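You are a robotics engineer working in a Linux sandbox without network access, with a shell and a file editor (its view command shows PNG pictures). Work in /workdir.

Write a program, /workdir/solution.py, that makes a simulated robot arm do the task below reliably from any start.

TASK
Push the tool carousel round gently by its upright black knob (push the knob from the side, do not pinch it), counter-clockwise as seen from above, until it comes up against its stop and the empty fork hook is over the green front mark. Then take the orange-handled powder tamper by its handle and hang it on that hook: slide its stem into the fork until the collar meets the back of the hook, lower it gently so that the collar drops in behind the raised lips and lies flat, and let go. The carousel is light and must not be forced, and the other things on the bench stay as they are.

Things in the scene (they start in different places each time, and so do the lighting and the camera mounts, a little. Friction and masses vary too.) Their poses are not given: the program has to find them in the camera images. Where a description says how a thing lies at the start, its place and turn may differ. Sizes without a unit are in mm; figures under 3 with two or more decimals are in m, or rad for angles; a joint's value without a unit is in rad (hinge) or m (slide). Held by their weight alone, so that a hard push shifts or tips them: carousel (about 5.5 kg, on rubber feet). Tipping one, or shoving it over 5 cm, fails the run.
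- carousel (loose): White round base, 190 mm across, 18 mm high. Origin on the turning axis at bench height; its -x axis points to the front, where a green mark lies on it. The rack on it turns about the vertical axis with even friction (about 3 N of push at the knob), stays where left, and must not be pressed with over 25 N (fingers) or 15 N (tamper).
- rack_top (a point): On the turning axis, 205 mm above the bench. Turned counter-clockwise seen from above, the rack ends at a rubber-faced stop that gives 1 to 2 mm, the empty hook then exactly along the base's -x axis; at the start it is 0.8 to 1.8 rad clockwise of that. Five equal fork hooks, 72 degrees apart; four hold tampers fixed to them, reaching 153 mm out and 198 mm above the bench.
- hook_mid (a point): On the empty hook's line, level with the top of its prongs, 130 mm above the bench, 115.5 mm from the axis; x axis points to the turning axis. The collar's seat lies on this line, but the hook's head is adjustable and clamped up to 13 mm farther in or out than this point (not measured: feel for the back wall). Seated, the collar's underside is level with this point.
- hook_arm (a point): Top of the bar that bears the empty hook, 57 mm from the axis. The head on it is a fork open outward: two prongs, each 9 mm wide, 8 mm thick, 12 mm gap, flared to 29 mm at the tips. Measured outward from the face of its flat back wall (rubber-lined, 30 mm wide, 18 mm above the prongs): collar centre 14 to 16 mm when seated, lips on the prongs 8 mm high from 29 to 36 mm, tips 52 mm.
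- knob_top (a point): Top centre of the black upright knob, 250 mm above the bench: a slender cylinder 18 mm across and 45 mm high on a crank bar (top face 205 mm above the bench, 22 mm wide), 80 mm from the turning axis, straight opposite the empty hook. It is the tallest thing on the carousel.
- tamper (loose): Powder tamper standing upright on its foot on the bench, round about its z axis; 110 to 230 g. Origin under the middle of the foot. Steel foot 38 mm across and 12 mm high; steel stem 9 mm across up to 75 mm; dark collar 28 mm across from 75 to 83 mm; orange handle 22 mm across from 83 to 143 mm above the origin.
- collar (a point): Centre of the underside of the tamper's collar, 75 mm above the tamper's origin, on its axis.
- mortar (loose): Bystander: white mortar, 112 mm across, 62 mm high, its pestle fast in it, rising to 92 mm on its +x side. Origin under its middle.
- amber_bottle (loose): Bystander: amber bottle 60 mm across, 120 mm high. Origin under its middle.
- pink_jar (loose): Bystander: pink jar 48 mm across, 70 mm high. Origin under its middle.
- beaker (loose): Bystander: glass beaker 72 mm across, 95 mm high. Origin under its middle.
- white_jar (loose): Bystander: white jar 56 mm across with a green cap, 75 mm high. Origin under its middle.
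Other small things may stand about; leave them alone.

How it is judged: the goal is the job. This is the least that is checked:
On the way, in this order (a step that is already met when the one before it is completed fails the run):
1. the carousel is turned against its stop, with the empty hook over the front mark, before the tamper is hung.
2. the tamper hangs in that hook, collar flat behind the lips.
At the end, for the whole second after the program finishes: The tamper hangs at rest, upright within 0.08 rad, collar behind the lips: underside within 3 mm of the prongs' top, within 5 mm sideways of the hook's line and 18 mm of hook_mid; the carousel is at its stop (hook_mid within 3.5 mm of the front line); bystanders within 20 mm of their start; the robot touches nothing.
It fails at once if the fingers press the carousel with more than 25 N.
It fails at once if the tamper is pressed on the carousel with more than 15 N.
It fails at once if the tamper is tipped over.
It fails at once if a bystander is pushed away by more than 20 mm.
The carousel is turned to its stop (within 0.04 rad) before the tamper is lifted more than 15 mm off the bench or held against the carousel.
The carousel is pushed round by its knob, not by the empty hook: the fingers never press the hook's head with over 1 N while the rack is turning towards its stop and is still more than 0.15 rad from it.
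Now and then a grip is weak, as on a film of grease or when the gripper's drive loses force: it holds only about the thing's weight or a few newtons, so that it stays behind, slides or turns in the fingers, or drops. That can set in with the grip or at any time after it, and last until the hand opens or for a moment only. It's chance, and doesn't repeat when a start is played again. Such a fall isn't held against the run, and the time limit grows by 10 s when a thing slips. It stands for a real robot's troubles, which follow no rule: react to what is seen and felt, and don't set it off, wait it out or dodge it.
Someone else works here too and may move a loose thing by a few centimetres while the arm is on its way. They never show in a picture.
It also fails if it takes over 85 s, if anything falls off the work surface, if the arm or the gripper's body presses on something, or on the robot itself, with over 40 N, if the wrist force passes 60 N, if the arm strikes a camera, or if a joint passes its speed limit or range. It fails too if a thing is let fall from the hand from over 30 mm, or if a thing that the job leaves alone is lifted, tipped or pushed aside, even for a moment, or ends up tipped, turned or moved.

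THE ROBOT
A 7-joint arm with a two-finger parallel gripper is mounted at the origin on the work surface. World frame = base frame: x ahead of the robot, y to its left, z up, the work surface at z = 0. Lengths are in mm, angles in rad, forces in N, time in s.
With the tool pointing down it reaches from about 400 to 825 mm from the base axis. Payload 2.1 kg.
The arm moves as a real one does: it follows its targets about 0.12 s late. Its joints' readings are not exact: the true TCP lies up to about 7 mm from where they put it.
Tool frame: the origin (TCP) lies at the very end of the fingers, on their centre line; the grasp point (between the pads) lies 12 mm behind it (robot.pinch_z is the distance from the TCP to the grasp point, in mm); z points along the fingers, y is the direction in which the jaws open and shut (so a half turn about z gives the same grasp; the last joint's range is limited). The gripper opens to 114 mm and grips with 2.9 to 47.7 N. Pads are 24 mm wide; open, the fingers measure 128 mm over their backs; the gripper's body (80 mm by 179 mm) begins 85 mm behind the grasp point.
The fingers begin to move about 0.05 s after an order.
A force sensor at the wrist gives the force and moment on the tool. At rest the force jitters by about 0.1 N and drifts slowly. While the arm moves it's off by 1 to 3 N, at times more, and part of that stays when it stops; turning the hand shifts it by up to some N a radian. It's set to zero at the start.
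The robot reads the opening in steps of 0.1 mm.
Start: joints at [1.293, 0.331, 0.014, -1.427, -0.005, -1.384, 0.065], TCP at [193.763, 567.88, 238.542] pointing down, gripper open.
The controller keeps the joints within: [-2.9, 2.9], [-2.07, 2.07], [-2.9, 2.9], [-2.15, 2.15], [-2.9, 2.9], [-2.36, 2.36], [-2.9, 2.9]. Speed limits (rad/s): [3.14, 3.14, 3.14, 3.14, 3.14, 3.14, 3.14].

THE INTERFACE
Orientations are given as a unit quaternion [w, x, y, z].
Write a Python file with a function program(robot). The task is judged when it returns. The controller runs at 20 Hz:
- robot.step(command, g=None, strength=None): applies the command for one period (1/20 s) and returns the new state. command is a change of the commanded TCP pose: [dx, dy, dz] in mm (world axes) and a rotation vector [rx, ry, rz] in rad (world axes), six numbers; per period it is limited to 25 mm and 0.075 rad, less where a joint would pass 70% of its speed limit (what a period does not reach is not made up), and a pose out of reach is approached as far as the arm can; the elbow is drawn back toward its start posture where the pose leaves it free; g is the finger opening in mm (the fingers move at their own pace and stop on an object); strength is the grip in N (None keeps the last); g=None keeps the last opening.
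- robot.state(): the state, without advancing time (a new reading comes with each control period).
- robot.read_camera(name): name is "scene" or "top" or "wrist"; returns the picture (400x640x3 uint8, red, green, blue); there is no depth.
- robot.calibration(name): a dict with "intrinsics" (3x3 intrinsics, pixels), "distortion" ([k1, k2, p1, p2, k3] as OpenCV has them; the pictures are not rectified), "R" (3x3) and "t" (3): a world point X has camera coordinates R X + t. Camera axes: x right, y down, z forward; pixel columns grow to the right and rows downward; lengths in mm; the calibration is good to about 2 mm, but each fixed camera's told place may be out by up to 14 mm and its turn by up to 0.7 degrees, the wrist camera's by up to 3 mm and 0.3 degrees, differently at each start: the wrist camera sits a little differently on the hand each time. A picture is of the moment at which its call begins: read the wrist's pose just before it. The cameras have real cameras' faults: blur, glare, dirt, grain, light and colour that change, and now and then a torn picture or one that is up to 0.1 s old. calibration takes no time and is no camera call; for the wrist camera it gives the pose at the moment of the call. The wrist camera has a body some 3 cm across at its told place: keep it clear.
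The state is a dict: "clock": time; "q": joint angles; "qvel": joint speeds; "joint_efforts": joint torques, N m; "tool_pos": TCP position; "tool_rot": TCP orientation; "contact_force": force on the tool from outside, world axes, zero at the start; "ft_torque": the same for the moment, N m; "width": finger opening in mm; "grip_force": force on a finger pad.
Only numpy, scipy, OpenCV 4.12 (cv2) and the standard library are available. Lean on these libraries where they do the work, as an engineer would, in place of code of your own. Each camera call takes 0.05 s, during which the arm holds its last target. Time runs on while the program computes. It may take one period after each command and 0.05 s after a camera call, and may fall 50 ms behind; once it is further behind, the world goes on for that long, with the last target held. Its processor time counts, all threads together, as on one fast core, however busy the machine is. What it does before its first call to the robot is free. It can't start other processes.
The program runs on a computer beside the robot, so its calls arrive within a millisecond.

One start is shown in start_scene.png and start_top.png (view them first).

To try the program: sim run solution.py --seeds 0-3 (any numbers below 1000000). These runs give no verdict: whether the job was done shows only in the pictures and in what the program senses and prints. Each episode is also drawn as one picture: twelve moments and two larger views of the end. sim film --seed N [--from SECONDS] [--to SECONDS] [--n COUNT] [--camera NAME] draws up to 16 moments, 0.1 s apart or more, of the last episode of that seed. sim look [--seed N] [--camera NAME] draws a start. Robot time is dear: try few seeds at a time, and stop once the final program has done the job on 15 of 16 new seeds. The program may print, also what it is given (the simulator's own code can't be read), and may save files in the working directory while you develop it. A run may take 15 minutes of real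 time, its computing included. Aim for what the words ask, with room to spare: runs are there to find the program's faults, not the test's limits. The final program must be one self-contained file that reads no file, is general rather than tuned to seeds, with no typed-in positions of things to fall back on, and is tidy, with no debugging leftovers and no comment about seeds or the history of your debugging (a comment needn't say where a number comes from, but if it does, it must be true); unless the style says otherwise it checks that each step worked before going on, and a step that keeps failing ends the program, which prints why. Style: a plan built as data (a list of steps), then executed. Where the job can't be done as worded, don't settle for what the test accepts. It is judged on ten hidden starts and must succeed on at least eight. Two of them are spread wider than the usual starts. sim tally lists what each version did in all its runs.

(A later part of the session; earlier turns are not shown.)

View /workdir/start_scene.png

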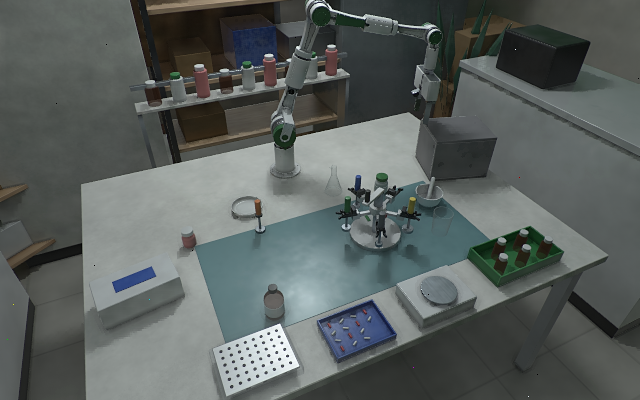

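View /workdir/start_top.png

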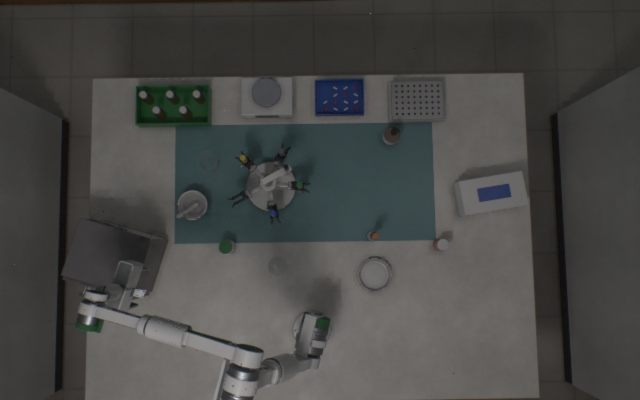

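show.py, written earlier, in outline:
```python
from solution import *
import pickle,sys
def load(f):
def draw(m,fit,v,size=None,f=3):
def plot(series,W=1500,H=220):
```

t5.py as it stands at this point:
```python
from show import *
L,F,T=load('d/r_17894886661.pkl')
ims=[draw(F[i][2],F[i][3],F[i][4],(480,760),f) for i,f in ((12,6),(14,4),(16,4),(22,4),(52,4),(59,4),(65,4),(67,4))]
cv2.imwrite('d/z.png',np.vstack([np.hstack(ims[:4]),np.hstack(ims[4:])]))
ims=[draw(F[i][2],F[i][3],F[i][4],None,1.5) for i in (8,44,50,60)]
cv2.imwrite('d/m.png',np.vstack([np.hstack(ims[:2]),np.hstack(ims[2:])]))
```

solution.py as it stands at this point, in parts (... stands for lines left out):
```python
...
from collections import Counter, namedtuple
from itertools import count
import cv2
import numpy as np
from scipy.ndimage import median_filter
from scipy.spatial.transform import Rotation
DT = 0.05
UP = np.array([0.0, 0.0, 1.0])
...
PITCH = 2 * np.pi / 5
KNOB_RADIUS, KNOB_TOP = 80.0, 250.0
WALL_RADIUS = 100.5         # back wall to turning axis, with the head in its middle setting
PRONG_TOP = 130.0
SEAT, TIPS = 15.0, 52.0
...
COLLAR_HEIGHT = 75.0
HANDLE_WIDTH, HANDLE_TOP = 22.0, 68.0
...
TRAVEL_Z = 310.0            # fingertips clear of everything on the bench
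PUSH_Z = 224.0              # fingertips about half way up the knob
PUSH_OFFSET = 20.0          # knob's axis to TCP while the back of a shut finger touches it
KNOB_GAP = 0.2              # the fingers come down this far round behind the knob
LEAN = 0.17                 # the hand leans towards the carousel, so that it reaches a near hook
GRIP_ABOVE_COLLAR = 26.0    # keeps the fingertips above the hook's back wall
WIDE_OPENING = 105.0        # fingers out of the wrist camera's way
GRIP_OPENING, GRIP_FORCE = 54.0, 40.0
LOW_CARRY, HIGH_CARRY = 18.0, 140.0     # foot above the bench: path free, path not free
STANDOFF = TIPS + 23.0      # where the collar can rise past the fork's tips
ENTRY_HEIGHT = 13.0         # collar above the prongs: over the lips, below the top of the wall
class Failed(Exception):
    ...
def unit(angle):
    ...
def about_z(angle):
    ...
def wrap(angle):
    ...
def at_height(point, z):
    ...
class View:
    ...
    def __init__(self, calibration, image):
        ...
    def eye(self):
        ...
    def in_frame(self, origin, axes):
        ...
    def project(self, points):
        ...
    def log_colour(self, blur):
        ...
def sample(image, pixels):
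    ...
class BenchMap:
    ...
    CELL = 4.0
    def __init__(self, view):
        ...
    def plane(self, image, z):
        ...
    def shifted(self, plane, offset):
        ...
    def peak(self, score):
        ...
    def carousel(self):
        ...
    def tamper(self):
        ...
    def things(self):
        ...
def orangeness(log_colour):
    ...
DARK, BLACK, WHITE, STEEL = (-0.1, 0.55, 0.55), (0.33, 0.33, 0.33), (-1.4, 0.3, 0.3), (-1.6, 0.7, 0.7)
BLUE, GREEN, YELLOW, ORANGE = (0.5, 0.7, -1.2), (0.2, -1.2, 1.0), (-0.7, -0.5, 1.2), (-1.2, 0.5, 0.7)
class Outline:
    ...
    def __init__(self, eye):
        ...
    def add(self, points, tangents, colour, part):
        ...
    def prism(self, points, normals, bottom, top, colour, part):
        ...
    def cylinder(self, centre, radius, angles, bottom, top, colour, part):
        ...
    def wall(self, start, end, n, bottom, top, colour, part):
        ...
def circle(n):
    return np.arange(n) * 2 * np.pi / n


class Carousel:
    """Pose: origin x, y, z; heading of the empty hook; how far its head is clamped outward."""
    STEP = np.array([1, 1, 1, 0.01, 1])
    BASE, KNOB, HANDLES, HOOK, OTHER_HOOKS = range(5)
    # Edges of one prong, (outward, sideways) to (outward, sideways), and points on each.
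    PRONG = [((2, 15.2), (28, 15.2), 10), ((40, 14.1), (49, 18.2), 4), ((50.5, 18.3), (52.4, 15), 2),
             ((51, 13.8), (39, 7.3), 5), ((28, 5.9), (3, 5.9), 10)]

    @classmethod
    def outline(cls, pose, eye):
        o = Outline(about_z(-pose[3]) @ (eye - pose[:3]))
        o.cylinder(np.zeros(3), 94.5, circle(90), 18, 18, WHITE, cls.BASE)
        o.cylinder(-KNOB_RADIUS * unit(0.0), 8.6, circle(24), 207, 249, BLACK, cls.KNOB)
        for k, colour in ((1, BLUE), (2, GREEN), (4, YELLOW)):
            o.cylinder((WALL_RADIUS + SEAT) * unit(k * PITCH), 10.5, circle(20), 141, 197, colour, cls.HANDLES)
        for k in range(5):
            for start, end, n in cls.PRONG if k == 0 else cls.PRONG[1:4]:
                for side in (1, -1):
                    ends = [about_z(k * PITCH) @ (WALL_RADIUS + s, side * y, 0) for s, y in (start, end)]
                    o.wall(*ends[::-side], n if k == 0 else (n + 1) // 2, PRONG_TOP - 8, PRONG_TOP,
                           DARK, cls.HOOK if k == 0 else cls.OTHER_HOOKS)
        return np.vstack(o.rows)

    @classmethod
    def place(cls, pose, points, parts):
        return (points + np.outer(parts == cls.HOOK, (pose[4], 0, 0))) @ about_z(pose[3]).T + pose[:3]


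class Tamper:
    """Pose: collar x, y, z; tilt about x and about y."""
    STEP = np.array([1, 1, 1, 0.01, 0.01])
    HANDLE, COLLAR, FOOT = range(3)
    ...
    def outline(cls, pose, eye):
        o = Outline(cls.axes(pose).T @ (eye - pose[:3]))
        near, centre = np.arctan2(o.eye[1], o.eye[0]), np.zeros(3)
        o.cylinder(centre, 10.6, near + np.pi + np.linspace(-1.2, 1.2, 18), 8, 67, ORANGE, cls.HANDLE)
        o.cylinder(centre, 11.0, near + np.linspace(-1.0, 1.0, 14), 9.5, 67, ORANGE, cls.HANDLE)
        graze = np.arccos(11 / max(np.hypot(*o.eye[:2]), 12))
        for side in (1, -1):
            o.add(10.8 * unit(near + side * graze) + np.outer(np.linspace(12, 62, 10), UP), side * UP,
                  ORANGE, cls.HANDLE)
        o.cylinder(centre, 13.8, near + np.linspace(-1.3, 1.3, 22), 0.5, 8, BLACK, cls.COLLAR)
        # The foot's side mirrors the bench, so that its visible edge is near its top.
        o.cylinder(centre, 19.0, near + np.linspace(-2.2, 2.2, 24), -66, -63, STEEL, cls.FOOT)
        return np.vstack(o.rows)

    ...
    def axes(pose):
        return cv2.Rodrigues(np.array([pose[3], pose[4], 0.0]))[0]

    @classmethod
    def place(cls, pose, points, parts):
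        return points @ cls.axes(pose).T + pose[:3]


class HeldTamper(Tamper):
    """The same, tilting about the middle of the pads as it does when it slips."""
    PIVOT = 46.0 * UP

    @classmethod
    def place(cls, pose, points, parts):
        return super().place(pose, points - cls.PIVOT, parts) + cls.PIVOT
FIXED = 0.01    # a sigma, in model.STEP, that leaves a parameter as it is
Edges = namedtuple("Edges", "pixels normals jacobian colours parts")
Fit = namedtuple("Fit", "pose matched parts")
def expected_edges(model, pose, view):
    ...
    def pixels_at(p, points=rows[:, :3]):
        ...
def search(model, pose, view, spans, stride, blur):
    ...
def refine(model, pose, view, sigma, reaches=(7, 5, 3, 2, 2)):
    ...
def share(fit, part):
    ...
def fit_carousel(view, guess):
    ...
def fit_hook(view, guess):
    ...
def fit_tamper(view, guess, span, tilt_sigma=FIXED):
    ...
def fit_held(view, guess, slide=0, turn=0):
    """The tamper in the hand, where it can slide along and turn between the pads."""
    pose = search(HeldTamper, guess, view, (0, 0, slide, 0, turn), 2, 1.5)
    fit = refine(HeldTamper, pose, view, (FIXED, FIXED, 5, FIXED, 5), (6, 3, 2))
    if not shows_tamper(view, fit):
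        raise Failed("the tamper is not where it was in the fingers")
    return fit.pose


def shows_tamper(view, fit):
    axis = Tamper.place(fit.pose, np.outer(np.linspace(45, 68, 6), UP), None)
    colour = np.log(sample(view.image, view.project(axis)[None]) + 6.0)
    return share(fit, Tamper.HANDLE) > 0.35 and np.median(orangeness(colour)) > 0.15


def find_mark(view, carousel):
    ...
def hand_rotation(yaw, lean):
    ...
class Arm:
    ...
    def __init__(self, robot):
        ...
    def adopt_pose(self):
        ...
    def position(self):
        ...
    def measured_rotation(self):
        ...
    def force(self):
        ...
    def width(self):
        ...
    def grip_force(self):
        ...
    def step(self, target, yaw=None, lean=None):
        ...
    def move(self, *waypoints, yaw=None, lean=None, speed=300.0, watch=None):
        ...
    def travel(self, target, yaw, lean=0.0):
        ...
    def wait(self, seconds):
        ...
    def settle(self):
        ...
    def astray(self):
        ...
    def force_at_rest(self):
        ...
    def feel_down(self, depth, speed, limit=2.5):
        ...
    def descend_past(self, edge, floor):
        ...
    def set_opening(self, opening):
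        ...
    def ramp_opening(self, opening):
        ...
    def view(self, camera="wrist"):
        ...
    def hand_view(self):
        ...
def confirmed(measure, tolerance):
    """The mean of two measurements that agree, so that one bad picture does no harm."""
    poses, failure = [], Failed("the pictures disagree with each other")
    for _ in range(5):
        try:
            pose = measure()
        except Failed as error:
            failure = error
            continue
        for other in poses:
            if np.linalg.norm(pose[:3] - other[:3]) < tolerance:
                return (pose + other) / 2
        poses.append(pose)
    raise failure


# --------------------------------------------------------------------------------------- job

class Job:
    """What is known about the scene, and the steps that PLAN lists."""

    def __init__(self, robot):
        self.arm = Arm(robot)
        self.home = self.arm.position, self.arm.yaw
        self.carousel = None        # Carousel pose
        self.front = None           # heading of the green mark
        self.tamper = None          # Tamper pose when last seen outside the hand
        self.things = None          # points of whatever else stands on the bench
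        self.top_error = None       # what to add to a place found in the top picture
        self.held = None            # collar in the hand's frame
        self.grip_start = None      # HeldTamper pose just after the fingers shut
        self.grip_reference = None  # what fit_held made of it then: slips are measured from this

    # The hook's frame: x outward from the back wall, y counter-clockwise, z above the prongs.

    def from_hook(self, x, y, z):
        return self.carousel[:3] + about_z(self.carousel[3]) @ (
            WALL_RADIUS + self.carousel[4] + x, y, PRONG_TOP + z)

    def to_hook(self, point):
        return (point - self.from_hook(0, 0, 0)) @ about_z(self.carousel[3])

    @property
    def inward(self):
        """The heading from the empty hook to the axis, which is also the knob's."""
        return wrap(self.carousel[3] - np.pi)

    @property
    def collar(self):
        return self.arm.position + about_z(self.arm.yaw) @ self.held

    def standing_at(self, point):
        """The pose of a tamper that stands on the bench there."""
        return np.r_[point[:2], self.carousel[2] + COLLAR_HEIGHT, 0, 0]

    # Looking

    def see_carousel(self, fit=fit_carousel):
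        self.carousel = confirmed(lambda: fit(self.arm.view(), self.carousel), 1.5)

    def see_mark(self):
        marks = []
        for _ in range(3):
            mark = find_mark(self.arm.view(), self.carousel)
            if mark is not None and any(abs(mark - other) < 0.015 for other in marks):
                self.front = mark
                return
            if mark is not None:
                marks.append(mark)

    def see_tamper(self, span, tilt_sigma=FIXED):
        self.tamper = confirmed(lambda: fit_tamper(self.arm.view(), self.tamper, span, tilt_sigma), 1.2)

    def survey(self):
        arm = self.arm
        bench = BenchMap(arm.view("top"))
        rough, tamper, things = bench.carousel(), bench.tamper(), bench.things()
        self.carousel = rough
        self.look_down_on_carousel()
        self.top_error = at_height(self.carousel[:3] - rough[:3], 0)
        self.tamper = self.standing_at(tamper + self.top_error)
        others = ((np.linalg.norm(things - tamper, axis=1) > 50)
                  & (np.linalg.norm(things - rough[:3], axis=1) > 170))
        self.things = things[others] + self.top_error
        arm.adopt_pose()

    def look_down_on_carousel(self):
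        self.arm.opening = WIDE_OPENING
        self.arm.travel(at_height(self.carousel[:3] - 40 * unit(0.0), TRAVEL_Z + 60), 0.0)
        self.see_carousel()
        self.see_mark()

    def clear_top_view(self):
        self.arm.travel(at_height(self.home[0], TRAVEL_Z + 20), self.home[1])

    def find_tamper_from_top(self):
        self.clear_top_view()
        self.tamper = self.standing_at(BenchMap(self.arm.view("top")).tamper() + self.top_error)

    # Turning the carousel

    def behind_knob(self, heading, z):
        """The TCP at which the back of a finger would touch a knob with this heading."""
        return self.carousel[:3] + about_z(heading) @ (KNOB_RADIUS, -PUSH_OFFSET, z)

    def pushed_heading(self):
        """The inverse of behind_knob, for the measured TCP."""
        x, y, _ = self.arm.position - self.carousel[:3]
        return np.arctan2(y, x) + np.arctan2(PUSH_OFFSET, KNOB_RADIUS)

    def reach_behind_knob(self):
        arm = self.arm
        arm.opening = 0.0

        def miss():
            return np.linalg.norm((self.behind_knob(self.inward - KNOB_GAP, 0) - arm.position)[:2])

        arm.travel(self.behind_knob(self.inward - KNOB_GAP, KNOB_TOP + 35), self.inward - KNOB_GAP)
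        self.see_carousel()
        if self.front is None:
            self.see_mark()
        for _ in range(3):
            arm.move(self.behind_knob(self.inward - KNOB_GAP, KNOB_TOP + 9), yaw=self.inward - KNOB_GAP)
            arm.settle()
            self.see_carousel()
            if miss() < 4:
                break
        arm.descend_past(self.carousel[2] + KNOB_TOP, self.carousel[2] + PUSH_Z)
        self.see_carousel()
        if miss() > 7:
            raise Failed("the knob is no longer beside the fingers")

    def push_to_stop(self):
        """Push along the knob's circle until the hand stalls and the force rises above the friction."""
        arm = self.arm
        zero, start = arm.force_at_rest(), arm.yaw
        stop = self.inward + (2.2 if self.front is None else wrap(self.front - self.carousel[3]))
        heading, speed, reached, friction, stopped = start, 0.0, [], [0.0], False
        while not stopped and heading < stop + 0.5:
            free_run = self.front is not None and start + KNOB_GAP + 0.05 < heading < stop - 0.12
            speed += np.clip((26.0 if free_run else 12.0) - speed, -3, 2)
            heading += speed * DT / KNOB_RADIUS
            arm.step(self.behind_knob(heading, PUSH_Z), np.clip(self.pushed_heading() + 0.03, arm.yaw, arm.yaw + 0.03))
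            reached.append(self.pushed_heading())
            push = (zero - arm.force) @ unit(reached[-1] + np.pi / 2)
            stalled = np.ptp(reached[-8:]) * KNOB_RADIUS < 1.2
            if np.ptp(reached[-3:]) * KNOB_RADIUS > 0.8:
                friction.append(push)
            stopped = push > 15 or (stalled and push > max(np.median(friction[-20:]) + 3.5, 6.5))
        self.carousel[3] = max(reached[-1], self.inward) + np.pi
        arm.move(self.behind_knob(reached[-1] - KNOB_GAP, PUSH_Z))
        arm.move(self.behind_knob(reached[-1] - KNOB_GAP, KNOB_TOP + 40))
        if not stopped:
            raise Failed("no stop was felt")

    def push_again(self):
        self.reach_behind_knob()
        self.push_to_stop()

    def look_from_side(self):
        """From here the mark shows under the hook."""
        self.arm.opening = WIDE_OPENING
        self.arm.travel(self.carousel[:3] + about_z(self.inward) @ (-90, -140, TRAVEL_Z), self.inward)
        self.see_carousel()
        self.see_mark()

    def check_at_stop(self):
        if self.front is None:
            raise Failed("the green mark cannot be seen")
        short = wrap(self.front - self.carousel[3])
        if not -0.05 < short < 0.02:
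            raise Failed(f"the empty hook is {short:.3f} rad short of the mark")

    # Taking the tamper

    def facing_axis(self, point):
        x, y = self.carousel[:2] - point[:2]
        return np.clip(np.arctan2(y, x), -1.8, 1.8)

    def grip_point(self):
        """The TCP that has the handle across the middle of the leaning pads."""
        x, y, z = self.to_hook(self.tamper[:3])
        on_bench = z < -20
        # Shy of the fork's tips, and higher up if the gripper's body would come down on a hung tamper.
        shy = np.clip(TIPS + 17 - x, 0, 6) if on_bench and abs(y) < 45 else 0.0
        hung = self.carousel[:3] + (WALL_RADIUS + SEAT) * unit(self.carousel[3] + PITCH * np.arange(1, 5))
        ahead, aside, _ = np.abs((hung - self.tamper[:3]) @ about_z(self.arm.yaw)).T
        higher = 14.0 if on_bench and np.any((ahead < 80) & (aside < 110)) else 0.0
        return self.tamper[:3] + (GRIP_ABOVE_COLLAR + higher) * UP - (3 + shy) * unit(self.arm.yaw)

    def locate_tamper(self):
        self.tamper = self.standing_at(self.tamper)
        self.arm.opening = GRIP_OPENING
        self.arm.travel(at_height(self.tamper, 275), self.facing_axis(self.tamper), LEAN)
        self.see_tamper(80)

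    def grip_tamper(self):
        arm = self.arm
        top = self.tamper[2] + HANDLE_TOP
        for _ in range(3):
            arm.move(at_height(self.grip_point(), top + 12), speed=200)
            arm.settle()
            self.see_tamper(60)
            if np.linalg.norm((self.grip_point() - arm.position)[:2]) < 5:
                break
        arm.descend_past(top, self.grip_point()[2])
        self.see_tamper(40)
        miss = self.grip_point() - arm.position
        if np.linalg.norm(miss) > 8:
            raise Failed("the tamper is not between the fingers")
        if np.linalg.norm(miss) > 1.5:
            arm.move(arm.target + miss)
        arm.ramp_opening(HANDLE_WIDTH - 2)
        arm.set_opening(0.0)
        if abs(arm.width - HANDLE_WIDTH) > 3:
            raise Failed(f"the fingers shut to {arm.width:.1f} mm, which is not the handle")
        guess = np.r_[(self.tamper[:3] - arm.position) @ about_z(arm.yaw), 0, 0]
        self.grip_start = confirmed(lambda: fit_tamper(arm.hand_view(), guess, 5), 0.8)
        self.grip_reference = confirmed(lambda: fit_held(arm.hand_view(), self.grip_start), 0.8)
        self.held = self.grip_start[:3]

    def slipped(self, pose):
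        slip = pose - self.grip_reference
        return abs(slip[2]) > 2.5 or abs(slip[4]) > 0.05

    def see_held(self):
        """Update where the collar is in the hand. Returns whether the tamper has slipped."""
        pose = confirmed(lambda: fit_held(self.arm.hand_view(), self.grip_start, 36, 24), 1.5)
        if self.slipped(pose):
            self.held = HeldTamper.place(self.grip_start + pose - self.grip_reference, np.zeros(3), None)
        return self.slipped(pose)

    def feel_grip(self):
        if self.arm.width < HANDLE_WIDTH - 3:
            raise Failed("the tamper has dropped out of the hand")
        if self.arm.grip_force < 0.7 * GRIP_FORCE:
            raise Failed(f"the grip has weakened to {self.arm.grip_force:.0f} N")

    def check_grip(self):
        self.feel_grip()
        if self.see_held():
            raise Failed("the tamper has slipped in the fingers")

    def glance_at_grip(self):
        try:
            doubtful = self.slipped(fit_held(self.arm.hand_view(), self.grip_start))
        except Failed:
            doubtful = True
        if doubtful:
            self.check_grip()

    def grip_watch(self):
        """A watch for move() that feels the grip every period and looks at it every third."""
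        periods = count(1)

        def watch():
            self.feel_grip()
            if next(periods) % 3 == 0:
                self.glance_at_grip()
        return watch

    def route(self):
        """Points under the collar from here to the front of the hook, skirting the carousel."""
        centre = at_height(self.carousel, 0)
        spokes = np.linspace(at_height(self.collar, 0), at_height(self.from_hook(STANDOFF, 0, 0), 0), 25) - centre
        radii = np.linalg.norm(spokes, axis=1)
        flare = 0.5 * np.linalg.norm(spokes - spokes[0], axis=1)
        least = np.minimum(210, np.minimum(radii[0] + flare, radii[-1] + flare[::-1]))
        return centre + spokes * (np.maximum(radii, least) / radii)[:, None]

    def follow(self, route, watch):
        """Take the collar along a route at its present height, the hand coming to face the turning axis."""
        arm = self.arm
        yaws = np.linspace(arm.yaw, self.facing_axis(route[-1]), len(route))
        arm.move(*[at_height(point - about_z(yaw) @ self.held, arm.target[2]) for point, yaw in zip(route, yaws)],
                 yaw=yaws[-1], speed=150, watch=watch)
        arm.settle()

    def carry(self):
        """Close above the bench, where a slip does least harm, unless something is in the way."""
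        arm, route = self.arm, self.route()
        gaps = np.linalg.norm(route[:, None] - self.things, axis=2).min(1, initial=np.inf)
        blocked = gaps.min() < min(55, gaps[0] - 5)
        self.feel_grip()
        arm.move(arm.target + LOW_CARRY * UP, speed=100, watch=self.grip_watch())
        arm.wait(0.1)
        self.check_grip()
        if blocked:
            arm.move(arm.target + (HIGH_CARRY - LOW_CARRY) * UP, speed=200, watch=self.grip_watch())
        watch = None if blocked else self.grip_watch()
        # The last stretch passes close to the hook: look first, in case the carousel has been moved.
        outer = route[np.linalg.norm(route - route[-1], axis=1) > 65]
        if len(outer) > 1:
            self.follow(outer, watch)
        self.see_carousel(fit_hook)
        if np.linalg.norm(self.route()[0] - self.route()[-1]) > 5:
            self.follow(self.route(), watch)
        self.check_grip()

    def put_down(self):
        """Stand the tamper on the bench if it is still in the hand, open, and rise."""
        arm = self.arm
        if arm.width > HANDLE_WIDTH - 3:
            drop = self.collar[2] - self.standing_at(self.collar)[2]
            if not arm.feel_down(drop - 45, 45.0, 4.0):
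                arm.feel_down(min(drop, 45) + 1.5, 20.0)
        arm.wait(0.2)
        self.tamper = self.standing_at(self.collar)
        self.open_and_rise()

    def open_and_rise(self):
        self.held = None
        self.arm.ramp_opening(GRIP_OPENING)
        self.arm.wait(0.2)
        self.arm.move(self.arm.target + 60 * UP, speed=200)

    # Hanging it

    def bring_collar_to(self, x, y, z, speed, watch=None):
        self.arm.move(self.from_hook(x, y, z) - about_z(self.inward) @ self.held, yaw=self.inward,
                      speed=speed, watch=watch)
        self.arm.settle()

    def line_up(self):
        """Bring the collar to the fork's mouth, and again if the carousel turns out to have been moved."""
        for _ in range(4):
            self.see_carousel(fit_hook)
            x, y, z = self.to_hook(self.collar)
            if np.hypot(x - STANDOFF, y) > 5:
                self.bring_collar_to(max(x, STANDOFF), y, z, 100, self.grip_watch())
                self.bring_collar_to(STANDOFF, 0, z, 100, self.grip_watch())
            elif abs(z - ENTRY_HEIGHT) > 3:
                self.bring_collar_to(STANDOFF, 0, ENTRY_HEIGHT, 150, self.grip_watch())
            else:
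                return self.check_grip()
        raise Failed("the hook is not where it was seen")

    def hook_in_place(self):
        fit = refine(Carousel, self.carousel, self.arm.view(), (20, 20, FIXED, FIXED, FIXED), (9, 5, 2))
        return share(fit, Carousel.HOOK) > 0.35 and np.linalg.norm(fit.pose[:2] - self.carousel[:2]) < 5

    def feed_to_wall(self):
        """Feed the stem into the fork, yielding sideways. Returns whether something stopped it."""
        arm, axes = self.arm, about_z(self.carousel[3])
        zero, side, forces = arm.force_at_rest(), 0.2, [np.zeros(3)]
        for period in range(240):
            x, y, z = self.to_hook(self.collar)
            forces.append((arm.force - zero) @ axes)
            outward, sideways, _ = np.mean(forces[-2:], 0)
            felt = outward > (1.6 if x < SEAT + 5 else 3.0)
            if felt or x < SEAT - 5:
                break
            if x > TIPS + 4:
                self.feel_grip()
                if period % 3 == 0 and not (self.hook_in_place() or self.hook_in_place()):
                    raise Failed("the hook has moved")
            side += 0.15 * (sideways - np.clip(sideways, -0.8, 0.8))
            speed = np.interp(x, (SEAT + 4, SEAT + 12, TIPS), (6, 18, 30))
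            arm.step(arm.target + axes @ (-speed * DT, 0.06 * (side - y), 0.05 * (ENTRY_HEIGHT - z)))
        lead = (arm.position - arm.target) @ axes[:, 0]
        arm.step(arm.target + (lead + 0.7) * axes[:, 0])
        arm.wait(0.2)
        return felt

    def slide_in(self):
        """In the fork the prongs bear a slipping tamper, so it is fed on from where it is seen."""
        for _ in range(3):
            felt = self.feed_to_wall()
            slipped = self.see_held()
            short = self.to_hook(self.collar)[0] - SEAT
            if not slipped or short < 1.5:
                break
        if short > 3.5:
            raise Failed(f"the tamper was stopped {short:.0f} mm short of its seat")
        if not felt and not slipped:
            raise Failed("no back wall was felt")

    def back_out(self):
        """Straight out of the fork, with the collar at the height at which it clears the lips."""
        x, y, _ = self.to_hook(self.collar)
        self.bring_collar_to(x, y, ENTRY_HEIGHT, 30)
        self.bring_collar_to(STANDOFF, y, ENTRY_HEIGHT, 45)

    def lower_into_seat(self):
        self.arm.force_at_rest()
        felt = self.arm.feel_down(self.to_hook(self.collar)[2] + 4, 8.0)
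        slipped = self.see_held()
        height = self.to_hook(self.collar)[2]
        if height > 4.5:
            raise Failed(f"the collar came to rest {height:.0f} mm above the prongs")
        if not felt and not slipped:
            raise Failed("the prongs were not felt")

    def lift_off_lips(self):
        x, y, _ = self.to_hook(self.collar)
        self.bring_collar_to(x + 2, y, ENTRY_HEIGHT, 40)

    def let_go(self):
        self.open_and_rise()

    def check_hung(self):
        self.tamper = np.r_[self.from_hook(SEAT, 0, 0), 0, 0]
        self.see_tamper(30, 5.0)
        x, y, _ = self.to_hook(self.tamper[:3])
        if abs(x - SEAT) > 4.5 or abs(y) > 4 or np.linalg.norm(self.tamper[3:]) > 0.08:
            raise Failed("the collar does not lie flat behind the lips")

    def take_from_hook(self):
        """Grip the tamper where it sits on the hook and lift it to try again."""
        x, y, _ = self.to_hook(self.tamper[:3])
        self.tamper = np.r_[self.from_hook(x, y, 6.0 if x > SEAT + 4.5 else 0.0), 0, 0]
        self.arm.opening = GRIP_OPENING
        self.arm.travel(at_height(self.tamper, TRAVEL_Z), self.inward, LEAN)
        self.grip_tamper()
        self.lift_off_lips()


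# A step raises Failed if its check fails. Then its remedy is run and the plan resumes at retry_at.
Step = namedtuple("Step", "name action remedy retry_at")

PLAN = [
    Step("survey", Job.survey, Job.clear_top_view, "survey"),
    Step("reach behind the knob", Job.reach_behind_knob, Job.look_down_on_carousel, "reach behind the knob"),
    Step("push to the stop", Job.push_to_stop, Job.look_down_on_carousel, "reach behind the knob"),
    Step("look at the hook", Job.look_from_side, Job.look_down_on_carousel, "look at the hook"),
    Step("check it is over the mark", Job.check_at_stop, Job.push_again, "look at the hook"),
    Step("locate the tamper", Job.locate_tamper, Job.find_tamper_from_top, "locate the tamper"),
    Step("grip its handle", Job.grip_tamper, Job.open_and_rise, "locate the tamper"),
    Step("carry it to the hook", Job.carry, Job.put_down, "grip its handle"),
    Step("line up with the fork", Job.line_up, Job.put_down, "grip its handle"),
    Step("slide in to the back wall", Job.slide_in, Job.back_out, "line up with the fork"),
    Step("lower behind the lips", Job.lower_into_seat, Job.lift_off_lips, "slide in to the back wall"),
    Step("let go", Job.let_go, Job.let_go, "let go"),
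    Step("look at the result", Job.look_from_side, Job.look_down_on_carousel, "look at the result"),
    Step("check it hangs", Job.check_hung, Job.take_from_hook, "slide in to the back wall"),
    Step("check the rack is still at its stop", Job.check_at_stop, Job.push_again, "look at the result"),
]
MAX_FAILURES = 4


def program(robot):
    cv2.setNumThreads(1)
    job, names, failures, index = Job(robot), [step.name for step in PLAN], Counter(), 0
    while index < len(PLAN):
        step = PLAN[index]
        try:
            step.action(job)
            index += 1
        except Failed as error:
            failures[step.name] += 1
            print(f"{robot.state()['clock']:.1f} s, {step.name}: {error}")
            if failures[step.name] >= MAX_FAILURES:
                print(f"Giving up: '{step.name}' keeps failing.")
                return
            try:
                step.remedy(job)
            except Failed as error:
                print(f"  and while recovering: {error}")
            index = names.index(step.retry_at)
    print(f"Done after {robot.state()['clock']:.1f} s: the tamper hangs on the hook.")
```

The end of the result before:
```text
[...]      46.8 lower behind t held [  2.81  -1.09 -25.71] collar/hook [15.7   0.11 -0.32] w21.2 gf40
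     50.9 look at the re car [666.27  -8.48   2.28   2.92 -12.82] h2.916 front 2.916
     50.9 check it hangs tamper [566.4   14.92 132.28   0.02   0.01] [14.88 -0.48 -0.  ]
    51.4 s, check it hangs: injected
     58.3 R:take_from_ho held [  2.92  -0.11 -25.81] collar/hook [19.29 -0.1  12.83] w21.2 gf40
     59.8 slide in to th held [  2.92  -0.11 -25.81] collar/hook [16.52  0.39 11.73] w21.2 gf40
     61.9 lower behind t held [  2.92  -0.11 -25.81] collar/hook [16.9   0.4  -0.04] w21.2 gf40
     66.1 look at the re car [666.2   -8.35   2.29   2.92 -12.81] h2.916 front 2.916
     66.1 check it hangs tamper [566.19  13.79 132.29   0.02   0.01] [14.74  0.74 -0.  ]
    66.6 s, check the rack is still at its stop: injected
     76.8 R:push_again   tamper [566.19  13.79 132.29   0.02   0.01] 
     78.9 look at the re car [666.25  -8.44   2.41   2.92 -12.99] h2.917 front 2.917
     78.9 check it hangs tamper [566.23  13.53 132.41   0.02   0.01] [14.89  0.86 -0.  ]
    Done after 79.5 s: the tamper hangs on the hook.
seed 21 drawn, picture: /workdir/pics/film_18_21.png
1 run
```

```bash
cd /workdir; cat > t5.py <<'E'
from show import *
L,F,T=load('d/r_18985159353.pkl')
S=[x for x in F if 50<x[0]<62]
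for i,x in enumerate(S): print(i,'%.1f'%x[0],x[1][:12],x[2],x[3].pose,[round(float(share(x[3],k)),2) for k in np.unique(x[3].parts)])
S=[x for x in S if x[2]=='HeldTamper']
ims=[draw(x[2],x[3],x[4],(320,560),3) for x in S[:12]]
for im,x in zip(ims,S): cv2.putText(im,'%.1f'%x[0],(5,20),0,.7,(0,255,255))
cv2.imwrite('d/z.png',np.vstack([np.hstack(ims[:6]),np.hstack(ims[6:12])]))
cv2.imwrite('d/m.png',plot(trace(L,48,60)))
E
python3 t5.py; sim film --seed 20 --from 49.5 --to 66 --n 16 --camera wrist
```

View /workdir/d/z.png

View /workdir/d/m.png

```text
0 52.7 slide in to  HeldTamper [  3.016  -0.561 -31.688  -0.      0.095] [0.5, 0.59, 0.12]
1 52.8 slide in to  HeldTamper [  3.016  -0.561 -31.921  -0.      0.095] [0.46, 0.73, 0.12]
2 54.5 lower behind HeldTamper [  3.016  -0.561 -23.027  -0.      0.079] [0.46, 0.5, 0.08]
3 54.6 lower behind HeldTamper [  3.016  -0.561 -23.118  -0.      0.038] [0.27, 0.41, 0.29]
4 54.6 lower behind HeldTamper [  3.016  -0.56  -22.538  -0.      0.094] [0.54, 0.41, 0.12]
5 57.3 slide in to  HeldTamper [  3.016  -0.561 -23.429  -0.      0.151] [0.27, 0.73, 0.12]
6 57.3 slide in to  HeldTamper [  3.016  -0.561 -24.055  -0.      0.14 ] [0.33, 0.59, 0.21]
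7 57.4 slide in to  HeldTamper [  3.016  -0.561 -23.787  -0.      0.142] [0.31, 0.73, 0.08]
8 57.4 slide in to  HeldTamper [  3.016  -0.561 -23.738  -0.      0.138] [0.33, 0.64, 0.08]
9 57.5 slide in to  HeldTamper [  3.016  -0.561 -23.854  -0.      0.136] [0.29, 0.59, 0.12]
10 60.7 line up with Carousel [658.863 -50.319   2.943   3.136  10.719] [0.68, 0.47]
11 60.7 line up with Carousel [658.927 -50.332   2.943   3.136  10.719] [0.81, 0.39]
12 60.9 line up with Carousel [658.918 -50.321   2.943   3.136  10.719] [0.76, 0.47]
13 60.9 line up with HeldTamper [ 3.016 -0.561  3.804 -0.    -0.048] [0.06, 0.18, 0.12]
14 61.0 line up with HeldTamper [ 3.016 -0.561  2.174 -0.    -0.045] [0.04, 0.27, 0.17]
15 61.0 line up with HeldTamper [ 3.016 -0.561  2.688 -0.    -0.035] [0.02, 0.18, 0.12]
16 61.1 line up with HeldTamper [ 3.016 -0.561  1.641 -0.    -0.03 ] [0.04, 0.23, 0.17]
17 61.1 line up with HeldTamper [ 3.016 -0.561  7.745 -0.    -0.063] [0.06, 0.18, 0.17]
picture: /workdir/pics/part_2_20.png
```

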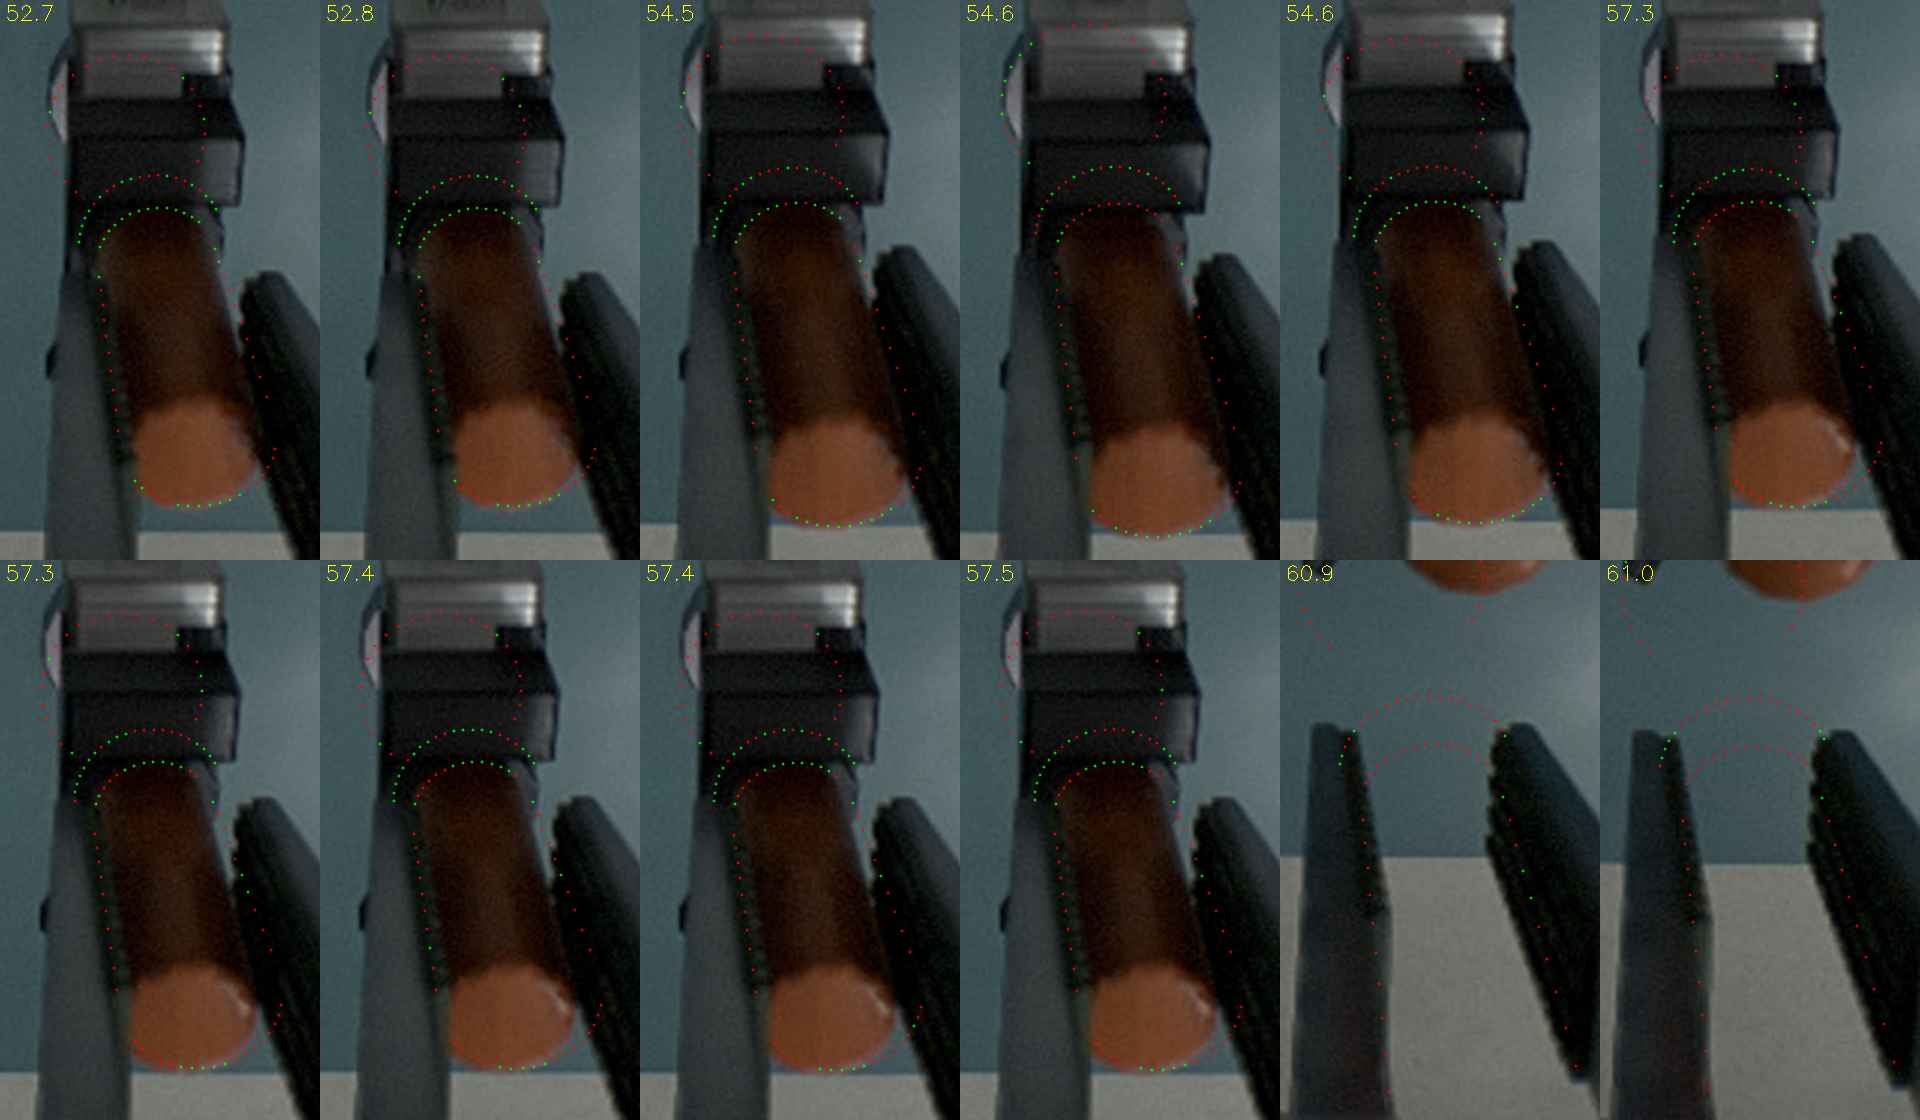

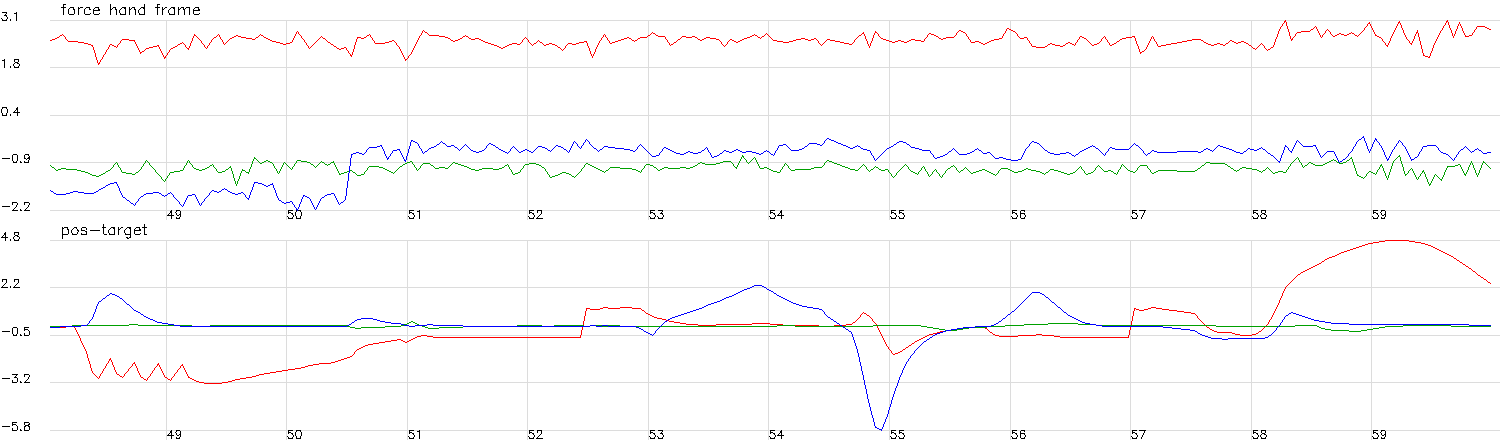

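```bash
cd /workdir; python3 - <<'E'
s=open('solution.py').read()
def rep(a,b):
    global s
    assert s.count(a)==1,a
    s=s.replace(a,b)
def between(a,b,new):
    global s
    i=s.index(a); j=s.index(b,i) if b else len(s); s=s[:i]+new+s[j:]
rep("HANDLE, COLLAR, FOOT = range(3)","HANDLE_ENDS, HANDLE_SIDES, COLLAR, FOOT = range(4)")
s=s.replace("67, ORANGE, cls.HANDLE)","67, ORANGE, cls.HANDLE_ENDS)"); rep("  ORANGE, cls.HANDLE)","  ORANGE, cls.HANDLE_SIDES)")
rep("share(fit, Tamper.HANDLE) > 0.35","share(fit, Tamper.HANDLE_ENDS) > 0.4")
between("    def slide_in(self)","    def lift_off_lips",'''    def slipped_in_fork(self):
        try:
            return self.see_held()
        except Failed:
            return True

    def slide_in(self):
        """A tamper that slips in the fork is borne by it: feed it on, and judge it after letting go."""
        for _ in range(3):
            felt = self.feed_to_wall()
            slipped = self.slipped_in_fork()
            short = self.to_hook(self.collar)[0] - SEAT
            if not slipped or short < 1.5:
                break
        if short > (20 if slipped else 3.5):
            raise Failed(f"the tamper was stopped {short:.0f} mm short of its seat")
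        if not felt and not slipped:
            raise Failed("no back wall was felt")

    def back_out(self):
        """Straight out of the fork, with the collar at the height at which it clears the lips."""
        x, y, _ = self.to_hook(self.collar)
        self.bring_collar_to(x, y, ENTRY_HEIGHT, 30)
        self.bring_collar_to(STANDOFF, y, ENTRY_HEIGHT, 45)
        try:
            self.see_held()
        except Failed:
            self.open_and_rise()
            return "look at the result"
        return None

    def lower_into_seat(self):
        self.arm.wait(0.25)
        felt = self.arm.feel_down(self.to_hook(self.collar)[2] + 4, 8.0)
        if self.slipped_in_fork():
            return
        if not felt:
            raise Failed("the prongs were not felt")
        height = self.to_hook(self.collar)[2]
        if height > 4.5:
            raise Failed(f"the collar came to rest {height:.0f} mm above the prongs")

''')
between("    def let_go(self)","# A step raises",'''    def let_go(self):
        self.open_and_rise()
        if self.arm.width < GRIP_OPENING - 5:
            raise Failed("the fingers have not opened")

    def check_hung(self):
        self.tamper = np.r_[self.from_hook(SEAT, 0, 0), 0, 0]
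        self.see_tamper(70, 5.0)
        x, y, _ = self.to_hook(self.tamper[:3])
        if abs(x - SEAT) > 4.5 or abs(y) > 4 or np.linalg.norm(self.tamper[3:]) > 0.08:
            raise Failed("the collar does not lie flat behind the lips")

    def take_again(self):
        """Grip the tamper where it sits on the hook and lift it, or look for it on the bench."""
        x, y, _ = self.to_hook(self.tamper[:3])
        if abs(y) > 9 or x > TIPS:
            self.tamper = self.standing_at(self.from_hook(STANDOFF, 0, 0))
            return "locate the tamper"
        self.tamper = np.r_[self.from_hook(x, 0, 6.0 if x > SEAT + 4.5 else 0.0), 0, 0]
        self.arm.opening = GRIP_OPENING
        self.arm.travel(at_height(self.tamper, TRAVEL_Z), self.inward, LEAN)
        try:
            self.grip_tamper()
        except Failed:
            self.open_and_rise()
            return "look at the result"
        self.lift_off_lips()
        return None


''')
rep("Job.take_from_hook","Job.take_again")
rep('Step("let go", Job.let_go, Job.let_go, "let go")','Step("let go", Job.let_go, None, "let go")')
rep("# A step raises Failed if its check fails. Then its remedy is run and the plan resumes at retry_at.","# A step raises Failed if its check fails. Then its remedy is run and the plan resumes at retry_at,\n# unless the remedy returns the name of another step.")
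rep('''            try:
                step.remedy(job)
            except Failed as error:
                print(f"  and while recovering: {error}")
            index = names.index(step.retry_at)
''','''            index = names.index(recover(job, step) or step.retry_at)
''')
rep('''def program(robot):''','''def recover(job, step):
    try:
        return step.remedy(job) if step.remedy else None
    except Failed as error:
        print(f"  and while recovering: {error}")
        return None


def program(robot):''')
open('solution.py','w').write(s)
E
(cat solution.py devtail.py; echo "INJ={'slide':42};FAIL=[]"; cat inj.py) > dev.py; sim run dev.py --seeds 20
(cat solution.py devtail.py; echo "INJ={'slide':31};FAIL=[]"; cat inj.py) > dev.py; sim run dev.py --seeds 22
```

```text
seed 20: ran (53.83 s, 2.48 s of it while the program computed)
  peaks (forces smoothed over 0.04 s; joint_speed as a share of its limit): {'wrist_N': 10.2, 'joint_speed': 0.42}; upsets: ['carousel was moved 26 mm at 10.1 s']
  printed:
    d/r_19286735700.pkl
      5.5 survey         car [678.98 -64.43   3.17   1.74  10.86] h1.744 front None
     14.6 reach behind t car [660.94 -45.97   3.96   1.74   4.29] h1.744 front 3.126
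     24.0 push to the st car [660.94 -45.97   3.96   3.17   4.29] h3.171 front 3.126
     26.1 look at the ho car [659.41 -49.85   2.97   3.13  10.69] h3.133 front 3.133
     28.4 locate the tam tamper [ 518.1  -337.37   77.97   -0.     -0.  ] 
     32.9 grip its handl held [  3.55  -0.76 -25.42] collar/hook [ 27.18 288.29 -54.98] w21.2 gf40
     39.4 carry it to th held [  3.55  -0.76 -25.42] collar/hook [ 75.02  -0.63 -36.51] w21.2 gf40
     40.8 line up with t car [658.54 -50.88   2.97   3.13  10.69] h3.131 front 3.133 held [  3.55  -0.76 -25.42] collar/hook [75.   -0.07 12.93] w21.2 gf40
       inject slide 43.375
     45.8 slide in to th held [ -0.3   -0.76 -30.64] collar/hook [13.5   0.19  7.73] w22.3 gf40
     47.6 lower behind t held [  0.2   -0.76 -21.86] collar/hook [14.02  0.18  5.38] w22.3 gf40
     51.8 look at the re car [659.47 -49.94   3.24   3.13  10.97] h3.133 front 3.13
     51.8 check it hangs tamper [532.78 -49.2  133.24   0.01   0.01] [15.22  0.41 -0.  ]
    Done after 52.4 s: the tamper hangs on the hook.
seed 20 drawn, picture: /workdir/pics/film_19_20.png
1 run
seed 22: ran (70.42 s, 2.37 s of it while the program computed)
  peaks (forces smoothed over 0.04 s; joint_speed as a share of its limit): {'wrist_N': 7.81, 'joint_speed': 0.47}
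  printed:
    d/r_19369701879.pkl
      5.0 survey         car [621.55  36.63   0.82   1.86 -13.04] h1.861 front None
     12.7 reach behind t car [623.34  40.18   1.49   1.86 -15.25] h1.863 front 3.201
     21.3 push to the st car [623.34  40.18   1.49   3.23 -15.25] h3.228 front 3.201
     23.4 look at the ho car [622.97  35.2    0.83   3.2  -13.02] h3.200 front 3.202
     26.1 locate the tam tamper [ 524.49 -374.05   75.83   -0.     -0.  ] 
     30.6 grip its handl held [  2.49  -1.1  -25.65] collar/hook [ 34.47 403.49 -55.01] w21.2 gf40
     38.5 carry it to th held [  2.49  -1.1  -25.65] collar/hook [ 75.09  -0.59 -36.69] w21.2 gf40
     39.9 line up with t car [621.98  35.54   0.83   3.2  -13.02] h3.204 front 3.202 held [  2.49  -1.1  -25.65] collar/hook [75.05 -0.58 12.94] w21.2 gf40
       inject slide 41.8917
     44.8 slide in to th held [  2.49  -1.1  -25.65] collar/hook [ 9.6   0.15 12.89] w22.3 gf40
     47.4 lower behind t held [  2.49  -1.1  -25.65] collar/hook [10.61  0.2  -3.65] w22.3 gf40
     51.8 look at the re car [622.97  35.19   1.18   3.2  -13.35] h3.200 front 3.203
     51.8 check it hangs tamper [500.3   30.63 131.18   0.    -0.01] [35.58 -2.64 -0.  ]
    52.3 s, check it hangs: the collar does not lie flat behind the lips
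     59.3 R:take_again   held [  3.34  -1.22 -25.74] collar/hook [39.21  1.31 12.81] w21.2 gf40
     61.7 slide in to th held [  3.34  -1.22 -25.74] collar/hook [17.72  0.46 12.41] w21.2 gf40
     64.1 lower behind t held [  3.34  -1.22 -25.74] collar/hook [18.16  0.17 -1.98] w21.2 gf40
     68.4 look at the re car [622.9   35.26   0.84   3.2  -13.3 ] h3.200 front 3.205
     68.4 check it hangs tamper [521.14  29.61 130.84   0.02   0.01] [14.71 -0.32 -0.  ]
    Done after 68.9 s: the tamper hangs on the hook.
seed 22 drawn, picture: /workdir/pics/film_20_22.png
1 run
```

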